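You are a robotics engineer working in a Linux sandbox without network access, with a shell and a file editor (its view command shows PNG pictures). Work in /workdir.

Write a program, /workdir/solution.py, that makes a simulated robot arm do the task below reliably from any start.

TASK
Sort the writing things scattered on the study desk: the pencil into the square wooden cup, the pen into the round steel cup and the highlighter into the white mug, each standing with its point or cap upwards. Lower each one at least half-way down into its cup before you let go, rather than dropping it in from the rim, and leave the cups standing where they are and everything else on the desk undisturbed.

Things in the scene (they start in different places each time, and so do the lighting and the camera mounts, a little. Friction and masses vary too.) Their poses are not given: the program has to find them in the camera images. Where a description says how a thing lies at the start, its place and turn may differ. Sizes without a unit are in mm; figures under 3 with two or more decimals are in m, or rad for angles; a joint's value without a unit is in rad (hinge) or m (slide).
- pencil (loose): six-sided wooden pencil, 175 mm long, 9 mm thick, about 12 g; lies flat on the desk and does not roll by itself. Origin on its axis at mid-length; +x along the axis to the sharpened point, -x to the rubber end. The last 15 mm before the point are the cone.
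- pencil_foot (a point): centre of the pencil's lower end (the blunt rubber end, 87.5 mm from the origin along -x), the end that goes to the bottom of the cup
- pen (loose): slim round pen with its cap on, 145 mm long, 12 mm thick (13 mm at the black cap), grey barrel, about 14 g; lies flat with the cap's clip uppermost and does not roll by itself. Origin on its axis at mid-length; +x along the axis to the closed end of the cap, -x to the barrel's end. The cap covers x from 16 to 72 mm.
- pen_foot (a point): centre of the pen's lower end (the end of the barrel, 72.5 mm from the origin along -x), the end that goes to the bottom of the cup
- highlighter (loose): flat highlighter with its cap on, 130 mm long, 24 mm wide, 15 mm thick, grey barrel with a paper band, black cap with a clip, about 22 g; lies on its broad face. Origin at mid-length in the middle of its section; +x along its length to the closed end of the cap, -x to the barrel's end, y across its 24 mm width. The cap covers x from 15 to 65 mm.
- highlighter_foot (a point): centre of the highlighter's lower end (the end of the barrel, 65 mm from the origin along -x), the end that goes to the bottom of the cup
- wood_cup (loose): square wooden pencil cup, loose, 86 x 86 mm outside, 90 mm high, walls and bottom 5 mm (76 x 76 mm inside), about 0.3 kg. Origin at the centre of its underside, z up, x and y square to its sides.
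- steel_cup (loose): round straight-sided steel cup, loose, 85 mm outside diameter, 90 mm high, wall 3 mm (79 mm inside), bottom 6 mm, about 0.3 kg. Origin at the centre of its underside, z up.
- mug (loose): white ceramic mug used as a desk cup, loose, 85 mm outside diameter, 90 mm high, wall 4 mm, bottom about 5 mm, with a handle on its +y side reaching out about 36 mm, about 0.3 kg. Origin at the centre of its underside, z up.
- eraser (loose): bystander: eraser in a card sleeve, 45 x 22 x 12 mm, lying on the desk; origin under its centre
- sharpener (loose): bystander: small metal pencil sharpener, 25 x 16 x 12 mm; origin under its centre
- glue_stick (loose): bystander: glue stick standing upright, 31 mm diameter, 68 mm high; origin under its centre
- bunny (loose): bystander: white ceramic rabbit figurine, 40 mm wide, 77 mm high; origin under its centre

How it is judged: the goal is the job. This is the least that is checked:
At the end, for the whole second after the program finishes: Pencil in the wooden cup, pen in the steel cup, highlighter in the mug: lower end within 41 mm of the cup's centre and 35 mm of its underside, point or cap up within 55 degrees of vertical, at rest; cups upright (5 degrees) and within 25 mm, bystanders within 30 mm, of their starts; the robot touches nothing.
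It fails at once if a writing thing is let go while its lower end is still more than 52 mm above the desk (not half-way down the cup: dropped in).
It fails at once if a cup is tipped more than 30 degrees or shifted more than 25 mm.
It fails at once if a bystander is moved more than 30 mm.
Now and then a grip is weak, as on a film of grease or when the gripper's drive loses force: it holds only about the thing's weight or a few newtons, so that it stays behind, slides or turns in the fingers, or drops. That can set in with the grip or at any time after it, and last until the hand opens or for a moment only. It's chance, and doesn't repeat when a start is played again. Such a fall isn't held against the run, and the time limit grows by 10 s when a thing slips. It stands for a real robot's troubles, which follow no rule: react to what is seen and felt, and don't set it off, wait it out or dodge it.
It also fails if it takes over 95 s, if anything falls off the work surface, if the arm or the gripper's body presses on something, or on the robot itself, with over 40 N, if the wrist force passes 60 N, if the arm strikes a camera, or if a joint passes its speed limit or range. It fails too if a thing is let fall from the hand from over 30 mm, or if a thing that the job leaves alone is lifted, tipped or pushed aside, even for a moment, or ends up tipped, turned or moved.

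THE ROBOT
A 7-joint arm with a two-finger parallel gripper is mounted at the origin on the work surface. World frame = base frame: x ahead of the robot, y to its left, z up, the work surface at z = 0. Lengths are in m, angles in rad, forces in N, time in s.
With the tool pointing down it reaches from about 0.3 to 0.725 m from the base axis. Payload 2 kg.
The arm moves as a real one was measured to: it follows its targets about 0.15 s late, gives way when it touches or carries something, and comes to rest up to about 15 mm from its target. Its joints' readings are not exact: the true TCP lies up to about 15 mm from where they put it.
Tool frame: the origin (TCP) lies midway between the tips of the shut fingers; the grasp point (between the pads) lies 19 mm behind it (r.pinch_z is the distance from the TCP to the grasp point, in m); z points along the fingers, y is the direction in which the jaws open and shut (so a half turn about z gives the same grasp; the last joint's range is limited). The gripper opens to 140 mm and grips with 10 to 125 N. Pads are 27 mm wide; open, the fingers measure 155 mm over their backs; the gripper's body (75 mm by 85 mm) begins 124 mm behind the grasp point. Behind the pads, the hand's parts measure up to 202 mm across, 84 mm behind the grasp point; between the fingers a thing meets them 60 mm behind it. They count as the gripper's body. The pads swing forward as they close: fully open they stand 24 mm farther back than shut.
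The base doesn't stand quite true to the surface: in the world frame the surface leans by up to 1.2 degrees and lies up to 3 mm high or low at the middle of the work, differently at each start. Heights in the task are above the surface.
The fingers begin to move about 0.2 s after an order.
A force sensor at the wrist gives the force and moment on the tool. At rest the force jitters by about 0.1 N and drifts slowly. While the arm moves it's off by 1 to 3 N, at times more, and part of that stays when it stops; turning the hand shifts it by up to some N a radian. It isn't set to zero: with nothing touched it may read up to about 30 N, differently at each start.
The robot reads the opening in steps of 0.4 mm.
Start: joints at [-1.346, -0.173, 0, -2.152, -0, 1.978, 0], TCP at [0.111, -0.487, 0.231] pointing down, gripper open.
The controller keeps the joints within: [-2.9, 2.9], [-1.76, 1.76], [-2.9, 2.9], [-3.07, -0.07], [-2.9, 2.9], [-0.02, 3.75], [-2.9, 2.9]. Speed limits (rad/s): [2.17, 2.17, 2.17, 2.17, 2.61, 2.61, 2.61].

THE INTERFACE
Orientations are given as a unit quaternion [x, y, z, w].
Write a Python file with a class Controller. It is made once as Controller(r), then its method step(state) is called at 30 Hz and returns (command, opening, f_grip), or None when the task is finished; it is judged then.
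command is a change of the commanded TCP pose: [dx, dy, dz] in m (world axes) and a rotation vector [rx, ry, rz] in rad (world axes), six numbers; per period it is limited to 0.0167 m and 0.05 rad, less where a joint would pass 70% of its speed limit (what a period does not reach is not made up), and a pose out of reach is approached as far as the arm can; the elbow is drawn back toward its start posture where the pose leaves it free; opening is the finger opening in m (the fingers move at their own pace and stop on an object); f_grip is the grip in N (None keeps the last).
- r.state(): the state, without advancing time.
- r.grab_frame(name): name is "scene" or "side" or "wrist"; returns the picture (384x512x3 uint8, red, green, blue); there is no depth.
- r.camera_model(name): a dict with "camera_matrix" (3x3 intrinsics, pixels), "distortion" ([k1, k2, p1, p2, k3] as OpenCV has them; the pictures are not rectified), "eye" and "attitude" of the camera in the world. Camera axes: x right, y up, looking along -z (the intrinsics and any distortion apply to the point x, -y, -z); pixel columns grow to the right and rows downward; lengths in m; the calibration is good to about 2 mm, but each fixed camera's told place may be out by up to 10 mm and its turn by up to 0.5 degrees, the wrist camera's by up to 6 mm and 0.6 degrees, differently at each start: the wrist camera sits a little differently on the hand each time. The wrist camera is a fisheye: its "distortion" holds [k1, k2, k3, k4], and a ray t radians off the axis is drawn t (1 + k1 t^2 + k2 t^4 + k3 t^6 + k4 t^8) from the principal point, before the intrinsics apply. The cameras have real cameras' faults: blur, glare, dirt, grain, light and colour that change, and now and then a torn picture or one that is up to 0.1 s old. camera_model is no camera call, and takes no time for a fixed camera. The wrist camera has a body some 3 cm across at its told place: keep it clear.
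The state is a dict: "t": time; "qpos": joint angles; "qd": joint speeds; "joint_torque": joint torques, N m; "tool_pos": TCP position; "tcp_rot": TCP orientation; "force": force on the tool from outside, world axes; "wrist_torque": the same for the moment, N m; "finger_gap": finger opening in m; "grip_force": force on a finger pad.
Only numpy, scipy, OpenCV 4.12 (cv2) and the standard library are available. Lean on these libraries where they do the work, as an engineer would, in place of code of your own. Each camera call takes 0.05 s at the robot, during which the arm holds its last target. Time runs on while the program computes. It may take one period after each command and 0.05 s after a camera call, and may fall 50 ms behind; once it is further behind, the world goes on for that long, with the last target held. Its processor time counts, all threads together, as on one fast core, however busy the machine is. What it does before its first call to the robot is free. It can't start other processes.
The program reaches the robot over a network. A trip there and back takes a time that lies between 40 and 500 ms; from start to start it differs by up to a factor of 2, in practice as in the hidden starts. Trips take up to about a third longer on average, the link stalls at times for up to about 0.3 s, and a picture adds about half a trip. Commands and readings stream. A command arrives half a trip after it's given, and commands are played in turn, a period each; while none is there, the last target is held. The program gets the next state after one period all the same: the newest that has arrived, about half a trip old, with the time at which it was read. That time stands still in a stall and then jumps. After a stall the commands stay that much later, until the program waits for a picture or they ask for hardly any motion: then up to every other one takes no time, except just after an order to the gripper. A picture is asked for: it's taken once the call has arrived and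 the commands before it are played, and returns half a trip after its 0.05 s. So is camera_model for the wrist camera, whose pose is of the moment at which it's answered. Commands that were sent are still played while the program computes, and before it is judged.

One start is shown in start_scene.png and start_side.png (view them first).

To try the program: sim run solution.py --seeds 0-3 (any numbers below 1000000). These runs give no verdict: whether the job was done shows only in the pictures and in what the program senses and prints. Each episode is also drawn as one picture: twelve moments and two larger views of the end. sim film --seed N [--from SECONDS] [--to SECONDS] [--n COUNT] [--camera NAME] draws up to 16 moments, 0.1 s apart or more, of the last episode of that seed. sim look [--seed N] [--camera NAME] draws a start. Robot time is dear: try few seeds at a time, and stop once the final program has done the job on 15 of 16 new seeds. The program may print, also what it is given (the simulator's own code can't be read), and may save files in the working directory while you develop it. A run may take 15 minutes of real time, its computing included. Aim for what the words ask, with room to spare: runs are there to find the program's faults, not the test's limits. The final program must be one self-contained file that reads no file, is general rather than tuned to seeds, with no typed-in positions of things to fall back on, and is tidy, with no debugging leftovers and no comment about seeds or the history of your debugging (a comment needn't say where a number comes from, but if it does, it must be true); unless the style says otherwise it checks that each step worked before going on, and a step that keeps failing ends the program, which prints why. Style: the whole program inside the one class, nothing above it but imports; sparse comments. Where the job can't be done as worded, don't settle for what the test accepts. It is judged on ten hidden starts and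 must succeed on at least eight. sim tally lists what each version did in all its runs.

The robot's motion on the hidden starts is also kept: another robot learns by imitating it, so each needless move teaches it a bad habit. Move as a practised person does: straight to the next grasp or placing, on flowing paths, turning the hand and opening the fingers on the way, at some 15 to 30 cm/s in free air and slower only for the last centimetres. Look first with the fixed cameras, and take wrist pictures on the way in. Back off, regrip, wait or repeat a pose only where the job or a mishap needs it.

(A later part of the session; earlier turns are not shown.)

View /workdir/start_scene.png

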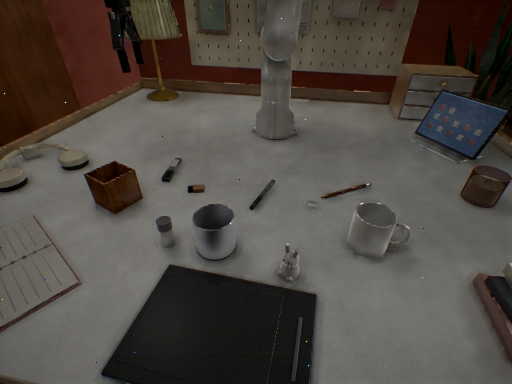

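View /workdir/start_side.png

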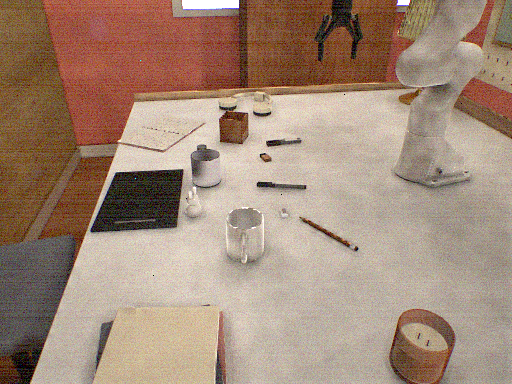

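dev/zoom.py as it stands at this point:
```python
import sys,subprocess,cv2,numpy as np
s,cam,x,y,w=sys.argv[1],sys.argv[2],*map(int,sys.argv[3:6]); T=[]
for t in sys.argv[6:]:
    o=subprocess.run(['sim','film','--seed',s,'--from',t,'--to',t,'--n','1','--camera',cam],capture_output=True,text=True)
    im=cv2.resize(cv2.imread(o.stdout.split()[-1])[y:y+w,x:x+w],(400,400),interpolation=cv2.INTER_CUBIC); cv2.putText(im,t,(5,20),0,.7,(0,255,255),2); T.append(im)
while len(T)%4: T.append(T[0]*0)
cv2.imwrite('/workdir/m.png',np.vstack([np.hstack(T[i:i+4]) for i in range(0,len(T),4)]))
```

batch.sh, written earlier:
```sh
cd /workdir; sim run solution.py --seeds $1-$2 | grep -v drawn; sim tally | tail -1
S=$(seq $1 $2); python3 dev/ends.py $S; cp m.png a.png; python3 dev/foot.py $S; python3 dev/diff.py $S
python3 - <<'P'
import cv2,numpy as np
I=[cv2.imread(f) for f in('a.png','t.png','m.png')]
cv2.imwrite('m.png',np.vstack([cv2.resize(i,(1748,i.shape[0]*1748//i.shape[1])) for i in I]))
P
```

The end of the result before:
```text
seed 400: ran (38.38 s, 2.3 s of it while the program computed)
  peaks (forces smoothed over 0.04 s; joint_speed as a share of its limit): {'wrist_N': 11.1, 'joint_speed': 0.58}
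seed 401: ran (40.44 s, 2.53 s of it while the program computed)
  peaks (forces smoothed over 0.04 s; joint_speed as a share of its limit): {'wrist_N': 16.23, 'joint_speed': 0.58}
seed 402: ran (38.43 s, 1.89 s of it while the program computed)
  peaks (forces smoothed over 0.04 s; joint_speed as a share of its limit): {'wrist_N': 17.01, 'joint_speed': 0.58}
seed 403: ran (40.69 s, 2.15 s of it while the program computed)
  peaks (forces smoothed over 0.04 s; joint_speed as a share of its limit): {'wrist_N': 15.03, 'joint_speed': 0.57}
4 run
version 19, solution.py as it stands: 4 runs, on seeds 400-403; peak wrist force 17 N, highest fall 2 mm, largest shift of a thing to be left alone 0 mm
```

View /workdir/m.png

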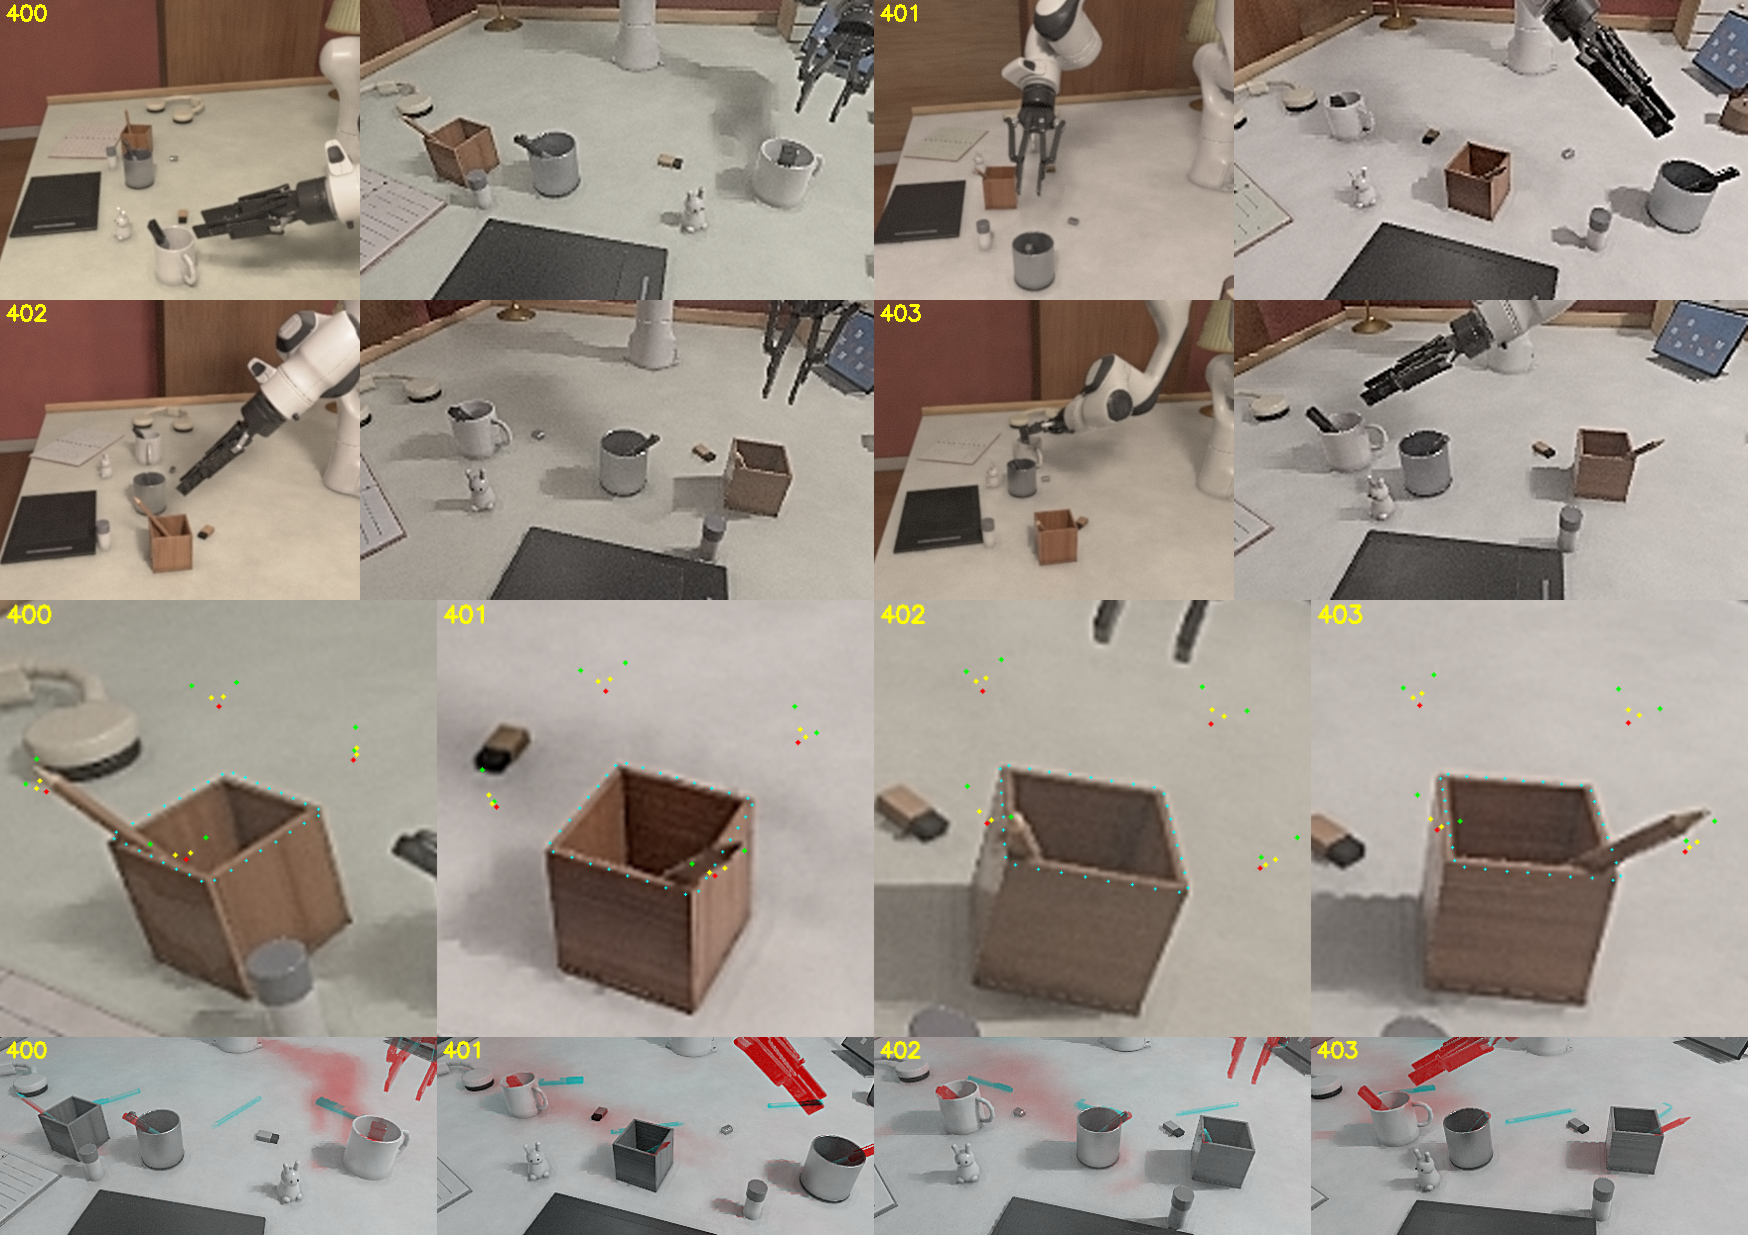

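```bash
cd /workdir; bash dev/batch.sh 404 407
```

View /workdir/m.png

```text
seed 404: ran (38.7 s, 1.94 s of it while the program computed)
  peaks (forces smoothed over 0.04 s; joint_speed as a share of its limit): {'wrist_N': 10.97, 'joint_speed': 0.6}
seed 405: ran (40.1 s, 1.76 s of it while the program computed)
  peaks (forces smoothed over 0.04 s; joint_speed as a share of its limit): {'wrist_N': 9.05, 'joint_speed': 0.55}
seed 406: ran (40.81 s, 1.76 s of it while the program computed)
  peaks (forces smoothed over 0.04 s; joint_speed as a share of its limit): {'wrist_N': 8.93, 'joint_speed': 0.59}
seed 407: ran (40.28 s, 1.68 s of it while the program computed)
  peaks (forces smoothed over 0.04 s; joint_speed as a share of its limit): {'wrist_N': 10.57, 'joint_speed': 0.54}
4 run
version 19, solution.py as it stands: 8 runs, on seeds 400-407; peak wrist force 17 N, highest fall 3 mm, largest shift of a thing to be left alone 0 mm
```

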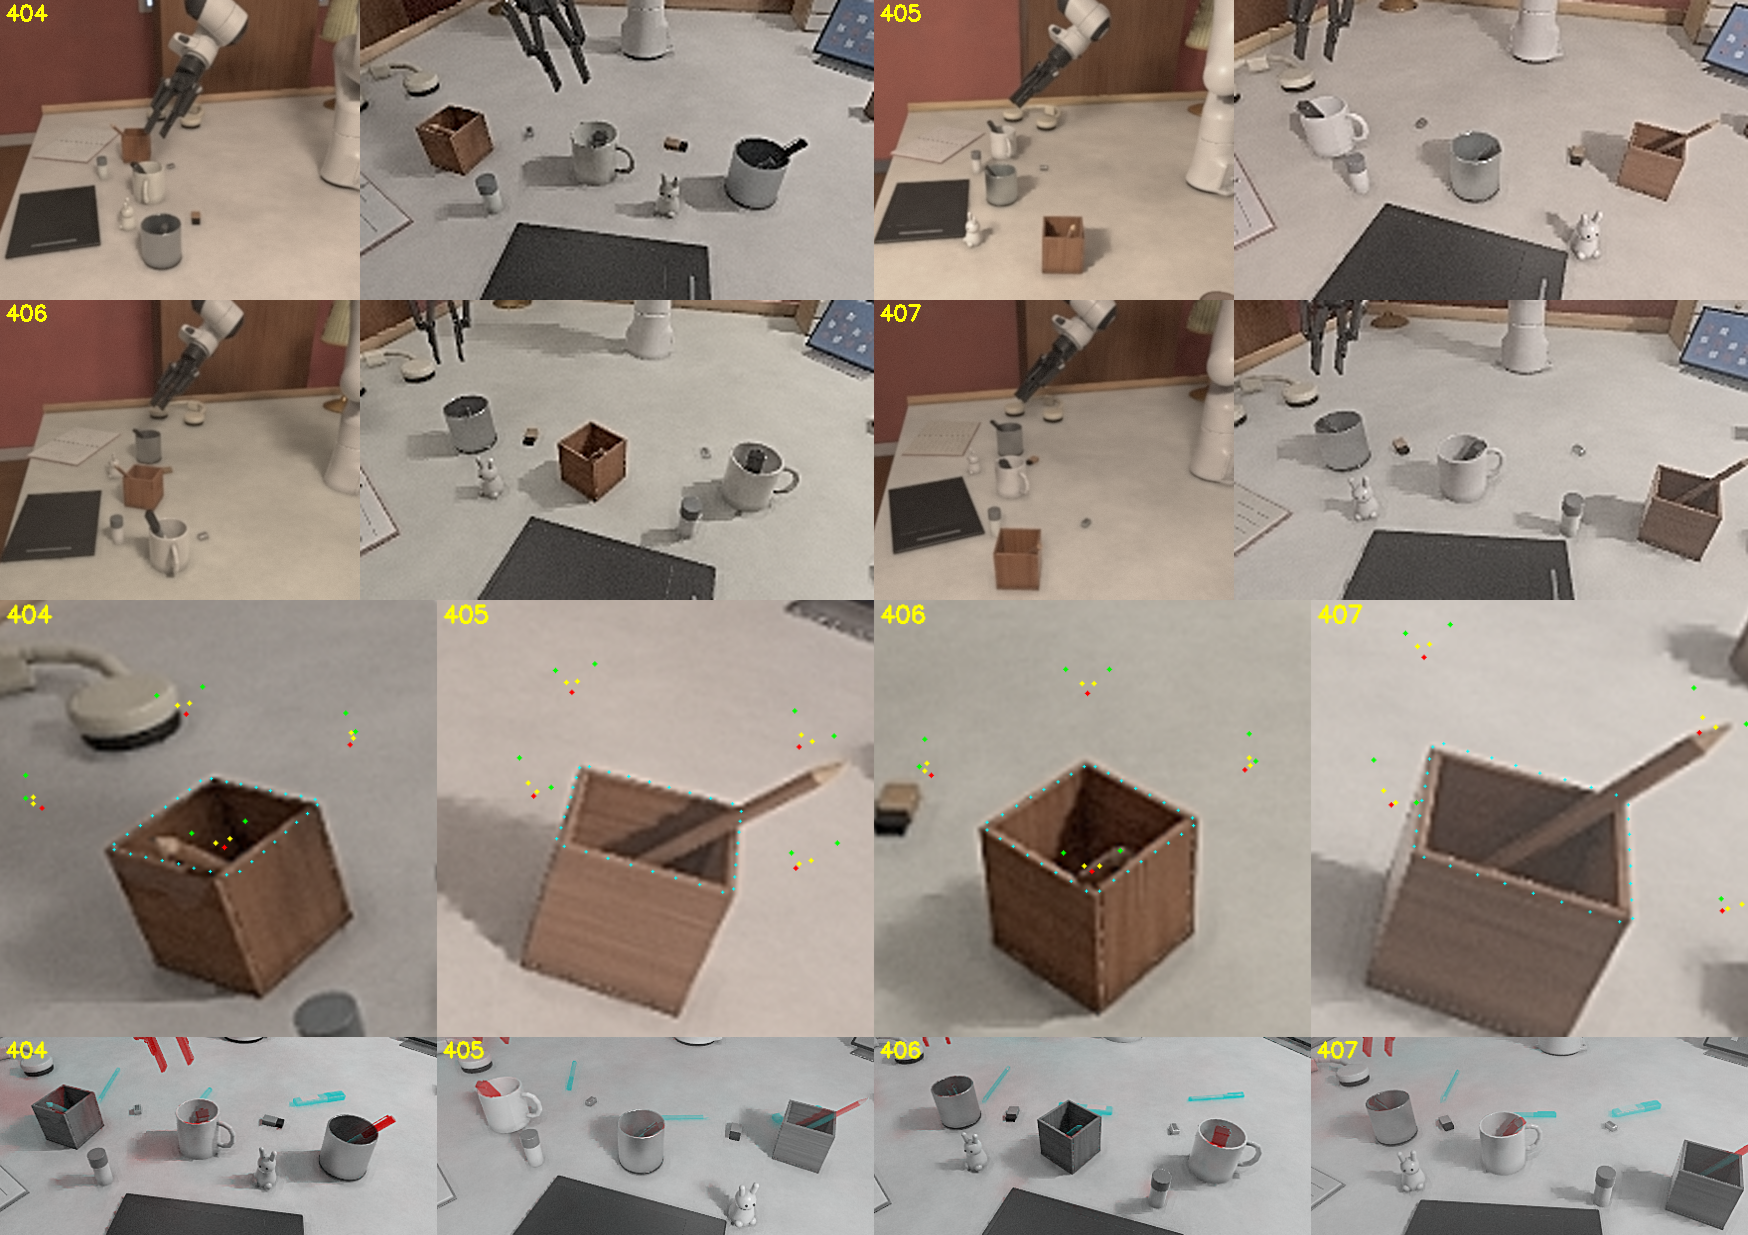

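```bash
cd /workdir; sim film --seed 404 --from 11 --to 19 --n 16 --camera wrist; cp pics/$(ls -t pics|head -1) a.png; python3 dev/zoom.py 404 side 180 120 110 38; cp pics/film_*_405.png t.png
```

View /workdir/a.png

View /workdir/t.png

```text
picture: /workdir/pics/part_98_404.png
```

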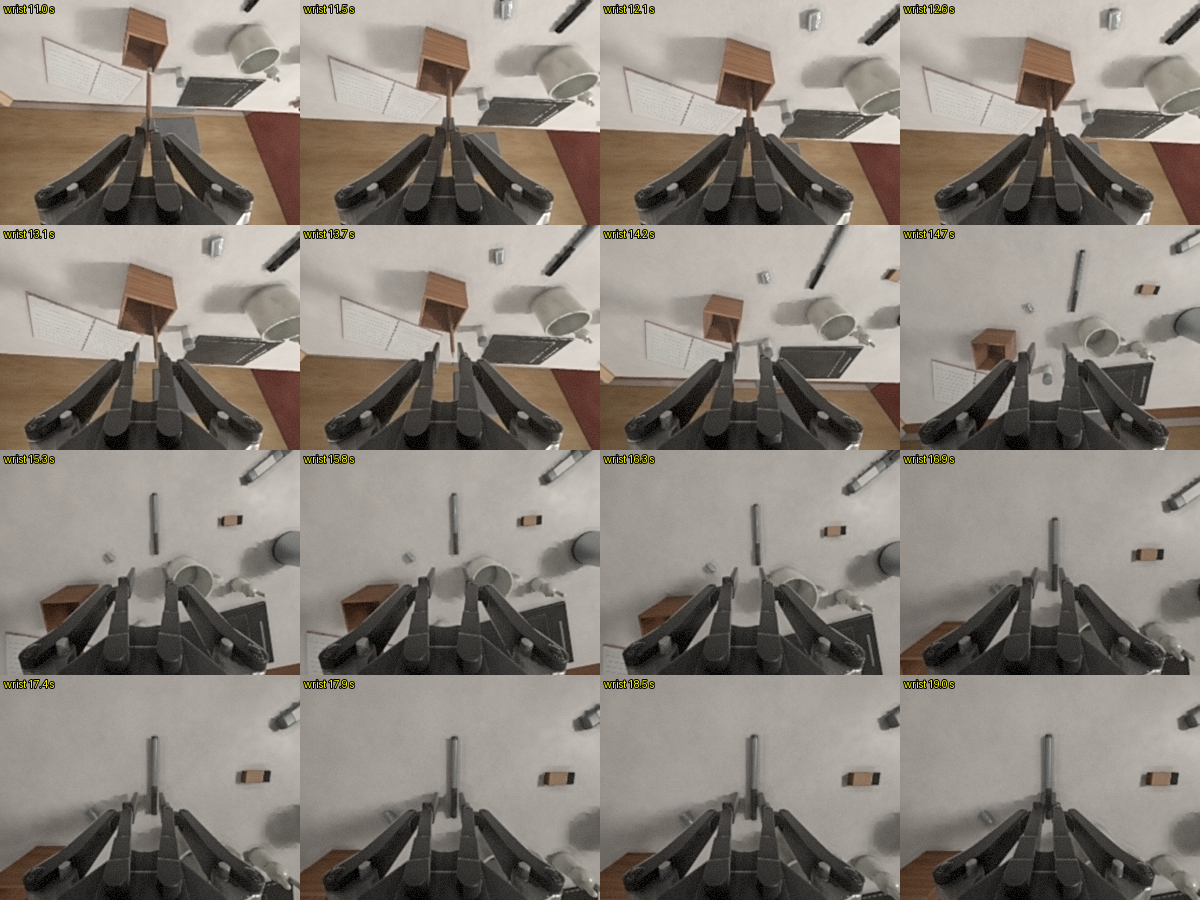

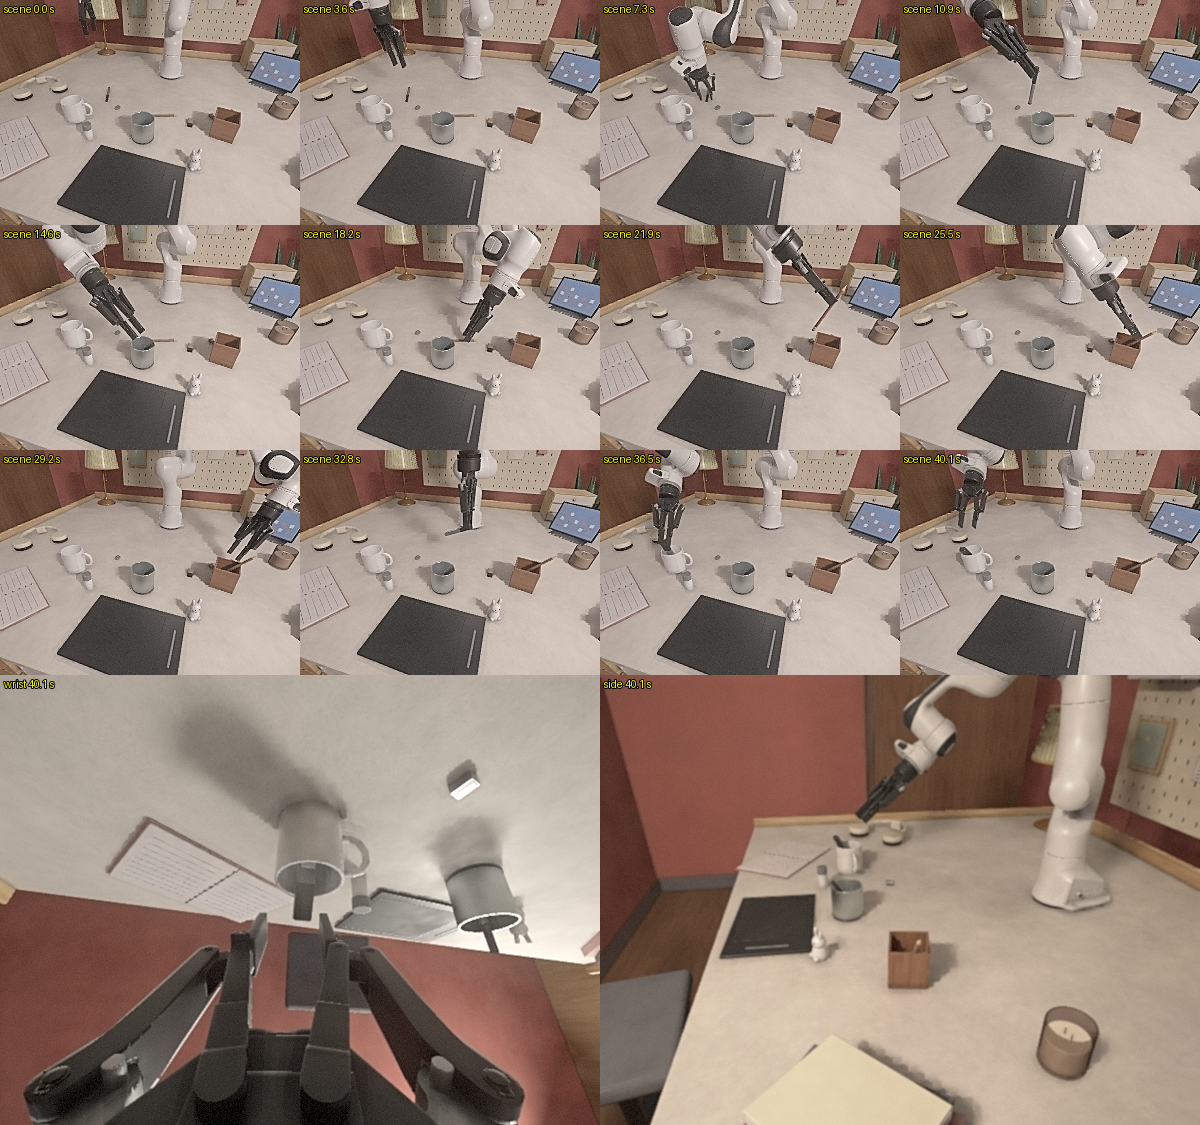

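```bash
cd /workdir; python3 dev/zoom.py 404 wrist 120 90 220 13.8 14.2 14.5 14.7; cp m.png z.png; bash dev/batch.sh 408 411
```

View /workdir/z.png

View /workdir/m.png

```text
seed 408: ran (46.24 s, 2.27 s of it while the program computed)
  peaks (forces smoothed over 0.04 s; joint_speed as a share of its limit): {'wrist_N': 14.61, 'joint_speed': 0.62}
seed 409: ran (42.23 s, 2.02 s of it while the program computed)
  peaks (forces smoothed over 0.04 s; joint_speed as a share of its limit): {'wrist_N': 14.29, 'joint_speed': 0.58}
seed 410: ran (42.2 s, 2.42 s of it while the program computed)
  peaks (forces smoothed over 0.04 s; joint_speed as a share of its limit): {'wrist_N': 9.96, 'joint_speed': 0.62}
seed 411: ran (46.27 s, 2.14 s of it while the program computed)
  peaks (forces smoothed over 0.04 s; joint_speed as a share of its limit): {'wrist_N': 9.84, 'joint_speed': 0.55}
  printed:
    the highlighter slipped from the fingers
4 run
version 19, solution.py as it stands: 12 runs, on seeds 400-411; peak wrist force 17 N, highest fall 3 mm, largest shift of a thing to be left alone 0 mm
```

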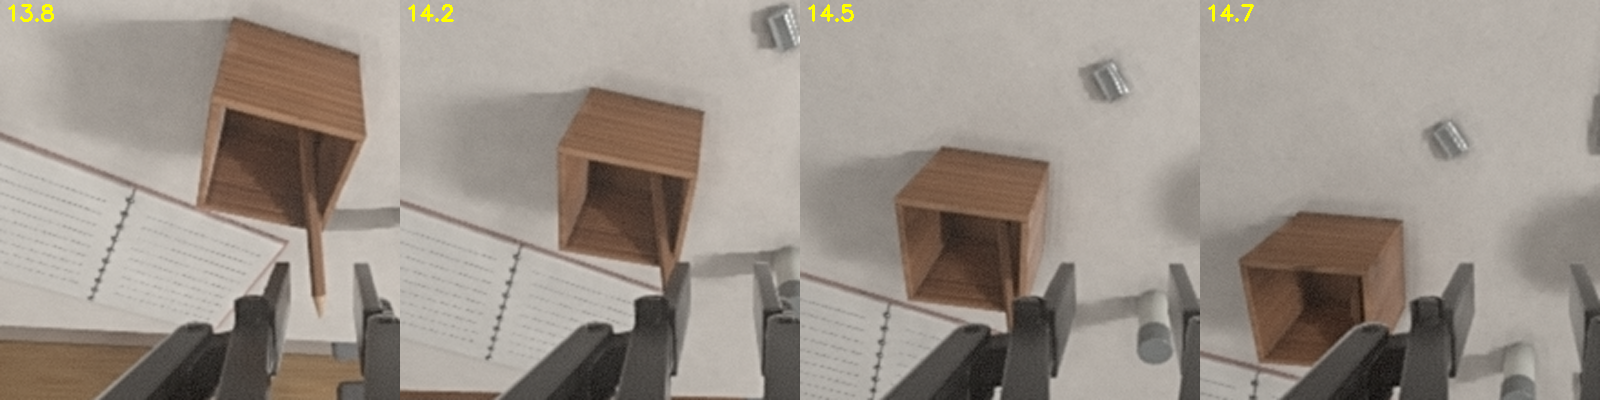

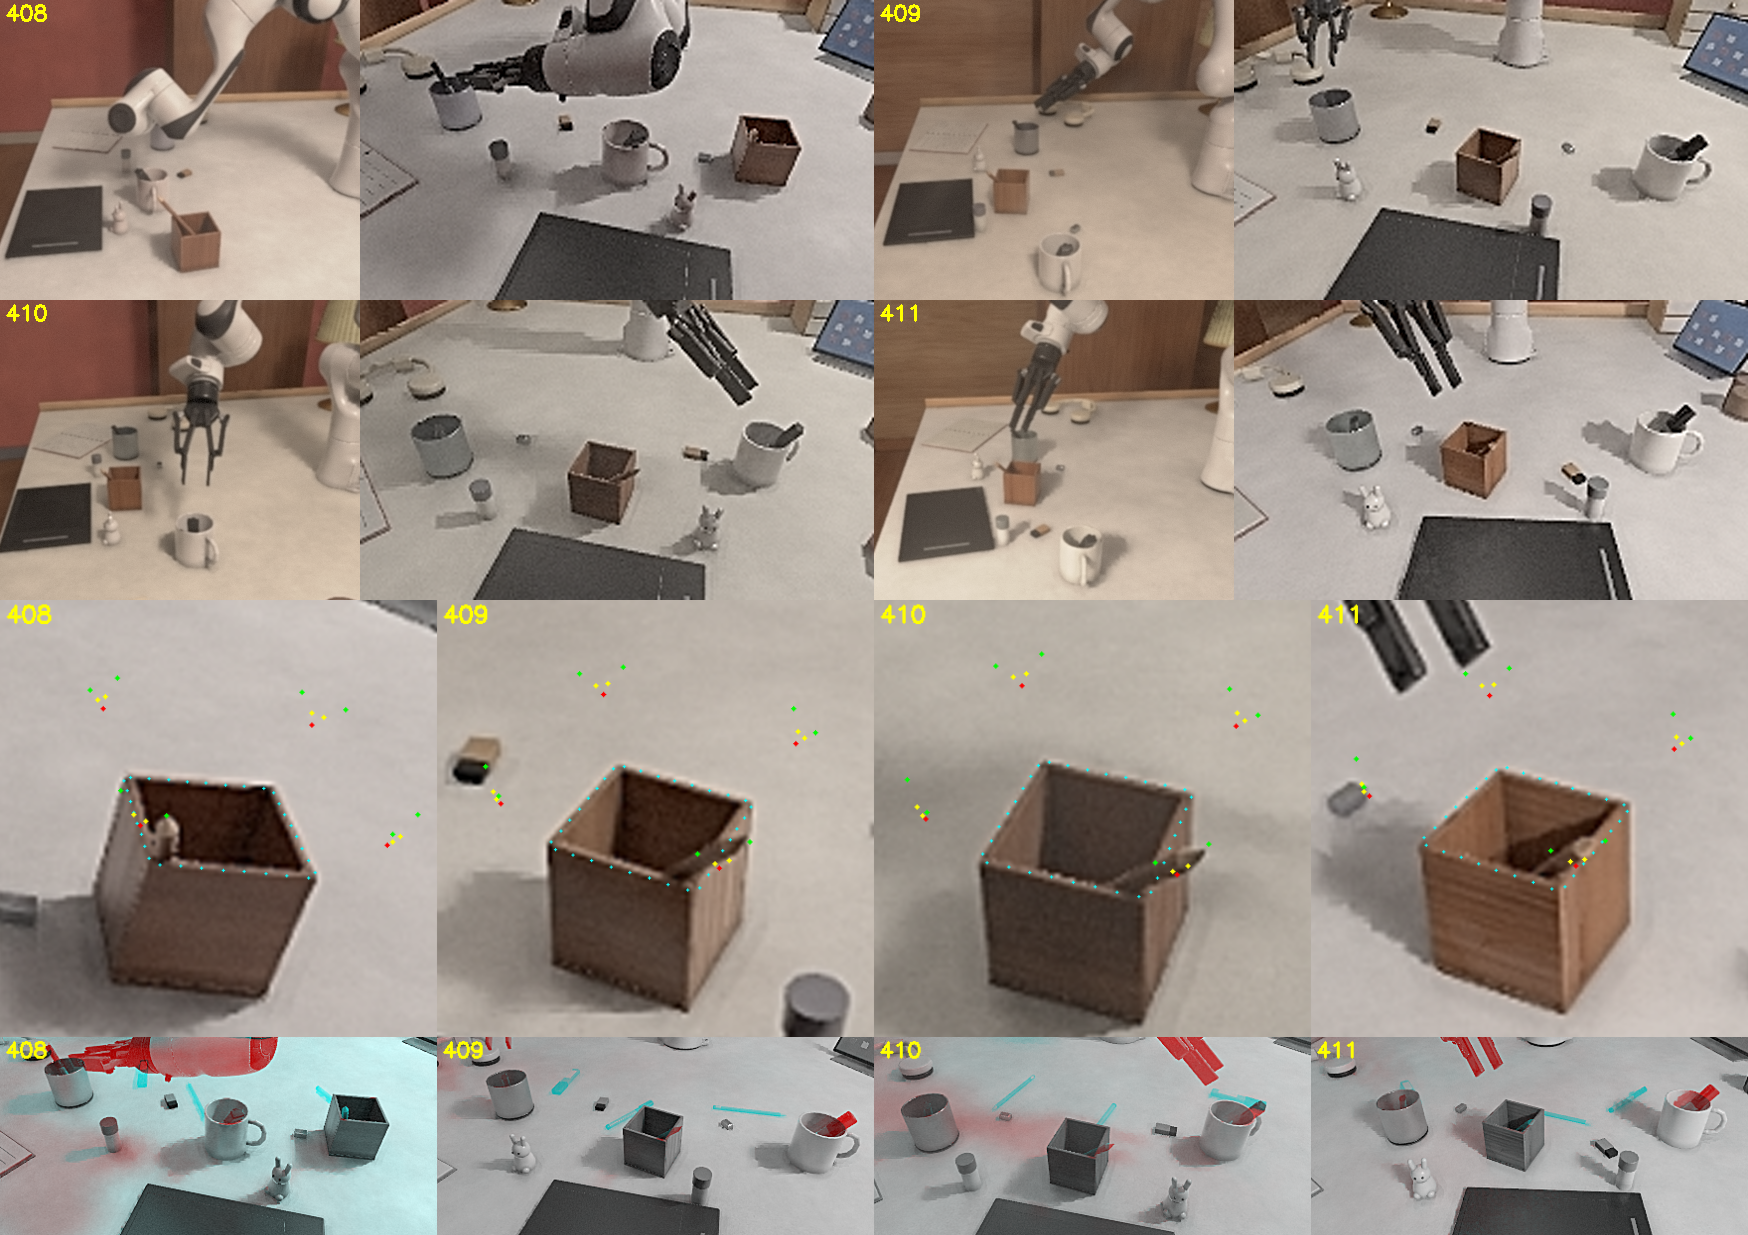

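```bash
cd /workdir; sim film --seed 408 --from 33 --to 46.2 --n 16 --camera scene; cp pics/$(ls -t pics|head -1) a.png; cp pics/film_*_408.png t.png
```

View /workdir/a.png

View /workdir/t.png

```text
picture: /workdir/pics/part_112_408.png
```

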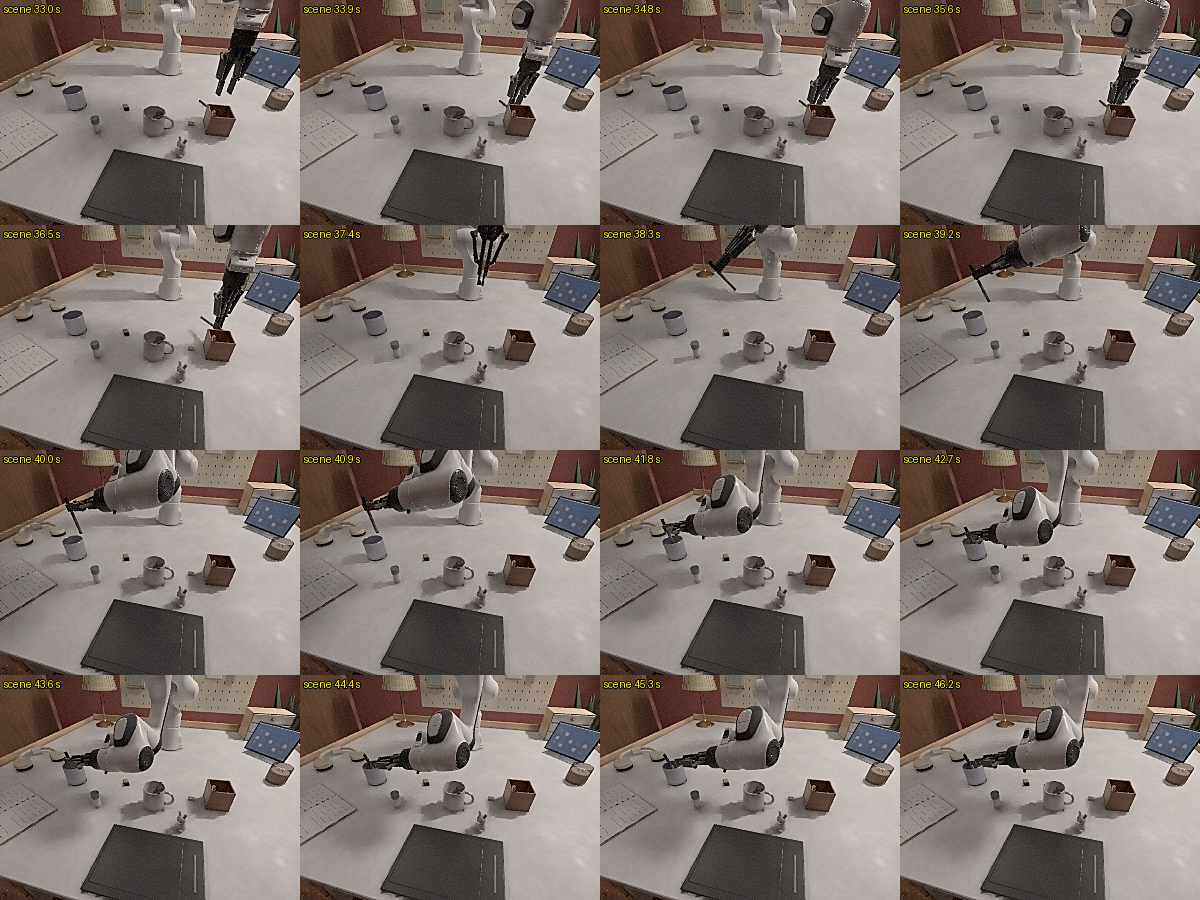

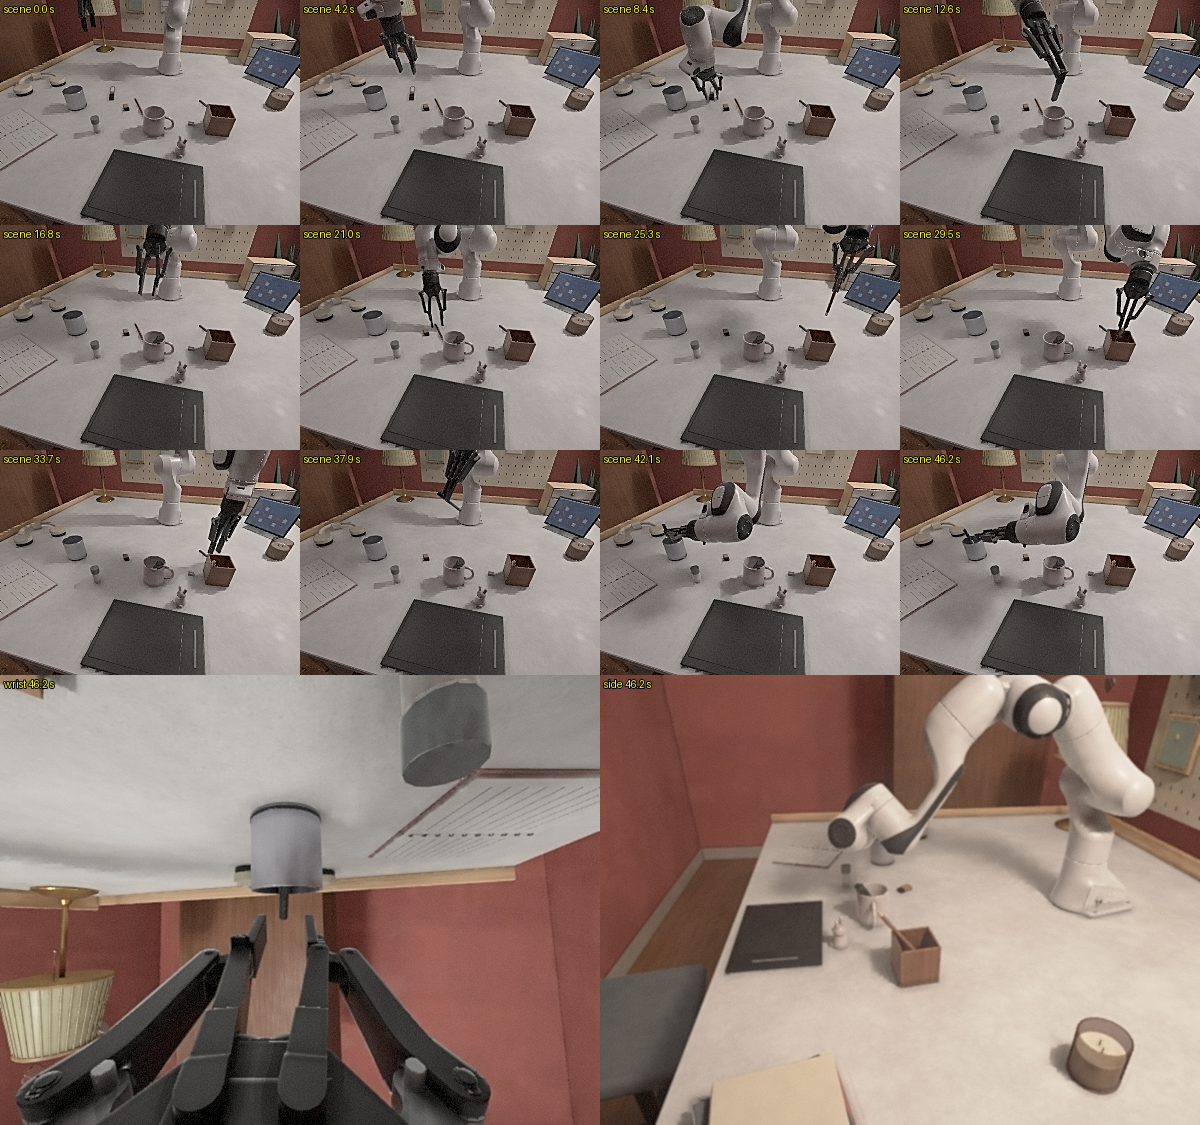

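```bash
cd /workdir; bash dev/batch.sh 412 415
```

View /workdir/m.png

```text
seed 412: ran (42.96 s, 2.24 s of it while the program computed)
  peaks (forces smoothed over 0.04 s; joint_speed as a share of its limit): {'wrist_N': 25.4, 'joint_speed': 0.6}
  printed:
    stopped: could not pick up the highlighter and keep hold of it
seed 413: ran (40.63 s, 1.62 s of it while the program computed)
  peaks (forces smoothed over 0.04 s; joint_speed as a share of its limit): {'wrist_N': 12.9, 'joint_speed': 0.67}
seed 414: ran (44.1 s, 1.82 s of it while the program computed)
  peaks (forces smoothed over 0.04 s; joint_speed as a share of its limit): {'wrist_N': 17.03, 'joint_speed': 0.59}
seed 415: ran (50.28 s, 1.79 s of it while the program computed)
  peaks (forces smoothed over 0.04 s; joint_speed as a share of its limit): {'wrist_N': 9.67, 'joint_speed': 0.61}
  printed:
    the highlighter slipped from the fingers
    the highlighter slipped from the fingers
4 run
version 19, solution.py as it stands: 16 runs, on seeds 400-415; peak wrist force 25 N, highest fall 3 mm, largest shift of a thing to be left alone 30 mm
```

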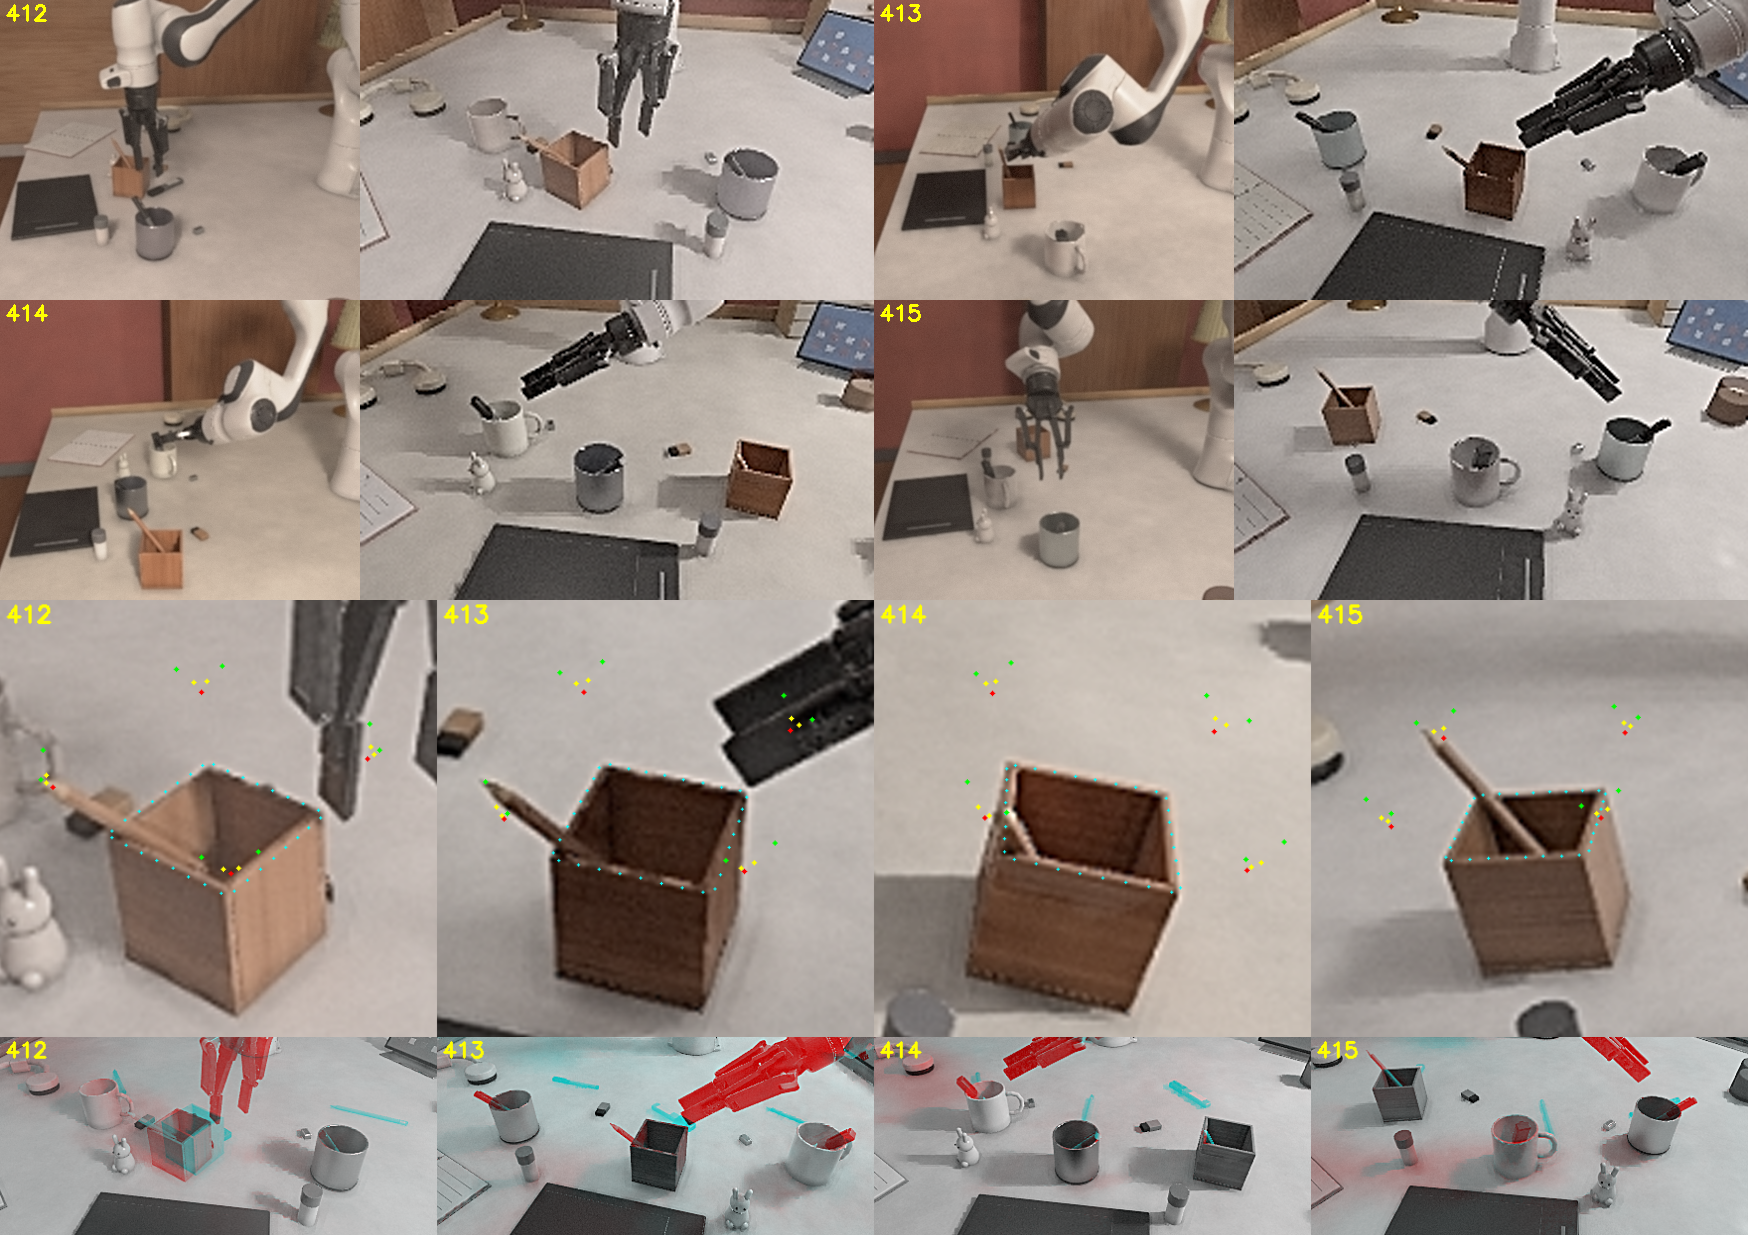

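```bash
cd /workdir; sim film --seed 412 --from 25 --to 42.9 --n 16 --camera wrist; cp pics/$(ls -t pics|head -1) a.png; sim film --seed 412 --from 25 --to 42.9 --n 16 --camera scene; cp pics/$(ls -t pics|head -1) t.png
```

View /workdir/a.png

View /workdir/t.png

```text
picture: /workdir/pics/part_121_412.png
picture: /workdir/pics/part_122_412.png
```

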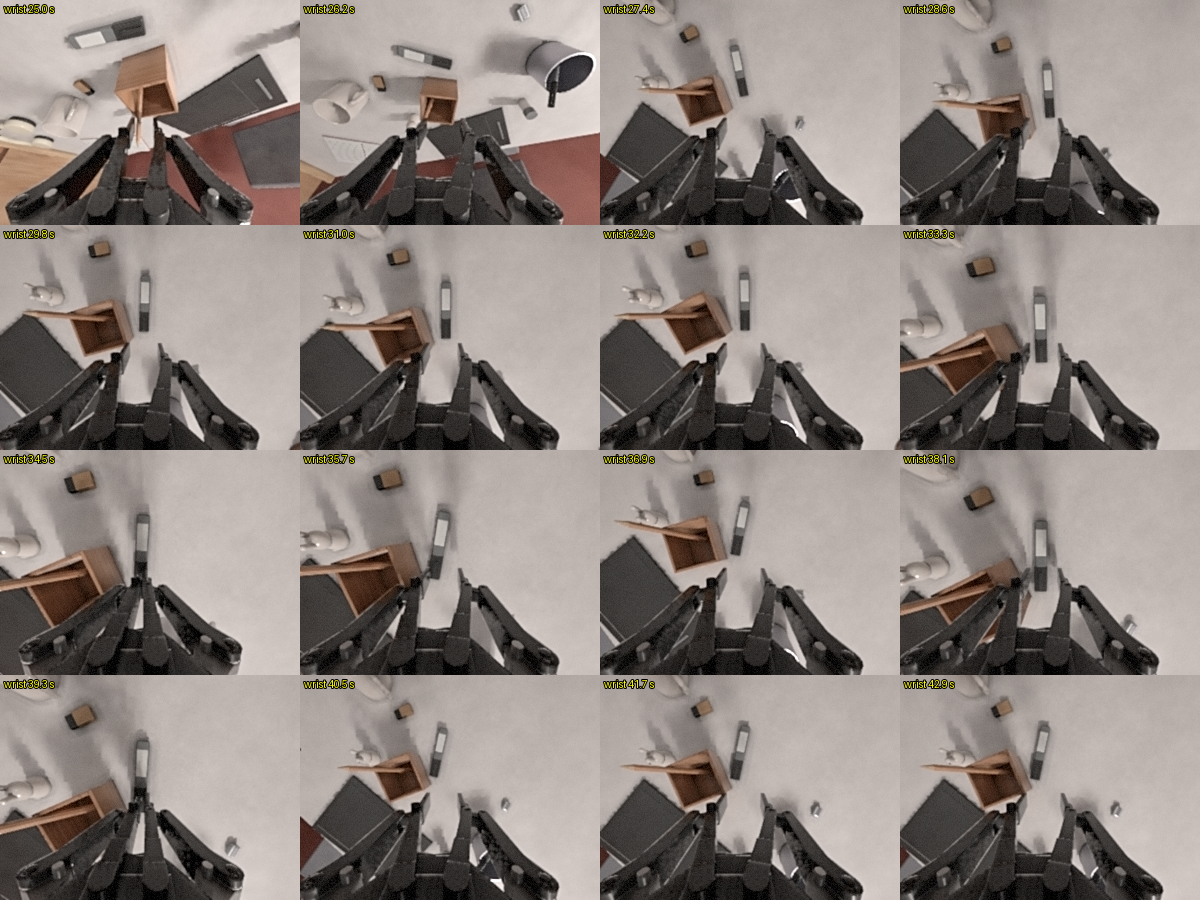

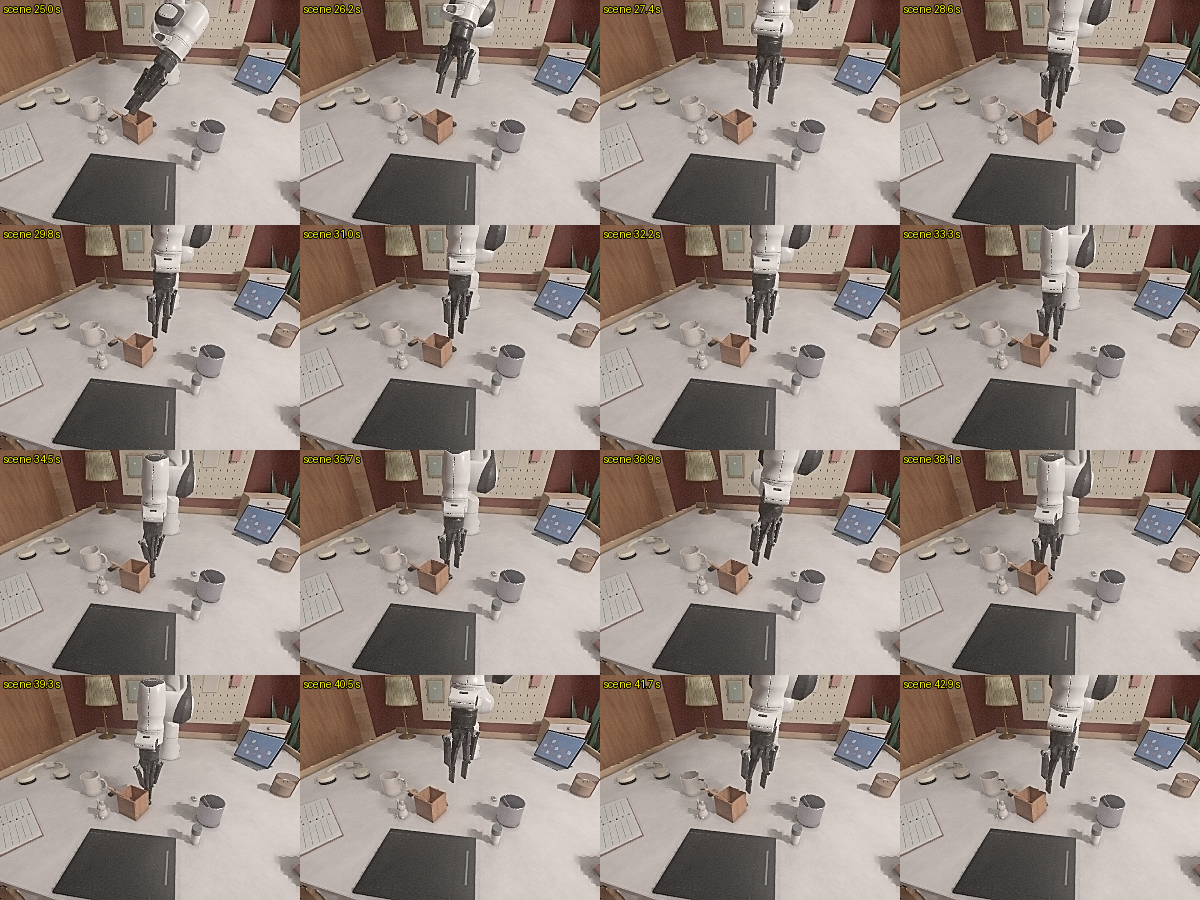

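```bash
cd /workdir; rm -f a.png m.png t.png z.png p.png; sim tally | tail -9; grep -ci "note\|seed\|debug" solution.py; head -12 solution.py; wc -l solution.py
```

```text
version 11, solution.py: 16 runs, on seeds 100-115; peak wrist force 20 N, highest fall 3 mm, largest shift of a thing to be left alone 14 mm
version 12, dev/try.py: 1 runs, on seeds 113; peak wrist force 14 N, highest fall 2 mm, largest shift of a thing to be left alone 0 mm
version 13, dev/try.py: 2 runs, on seeds 113,120; peak wrist force 15 N, highest fall 3 mm, largest shift of a thing to be left alone 0 mm
version 14, solution.py: 4 runs, on seeds 200-203; peak wrist force 16 N, highest fall 17 mm, largest shift of a thing to be left alone 1 mm
version 15, dev/try.py: 1 runs, on seeds 203; peak wrist force 16 N, highest fall 16 mm, largest shift of a thing to be left alone 0 mm
version 16, solution.py: 4 runs, on seeds 300-303; peak wrist force 45 N, highest fall 4 mm, largest shift of a thing to be left alone 0 mm
version 17, dev/try.py: 2 runs, on seeds 300-301; peak wrist force 48 N, highest fall 1 mm, largest shift of a thing to be left alone 0 mm
version 18, dev/try.py: 1 runs, on seeds 301; peak wrist force 26 N, highest fall 2 mm, largest shift of a thing to be left alone 0 mm
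version 19, solution.py as it stands: 16 runs, on seeds 400-415; peak wrist force 25 N, highest fall 3 mm, largest shift of a thing to be left alone 30 mm
0
import itertools
from types import SimpleNamespace

import cv2
import numpy as np
from scipy import ndimage
from scipy.interpolate import interp1d
from scipy.spatial.distance import cdist
from scipy.spatial.transform import Rotation


class Controller:
1170 solution.py
```

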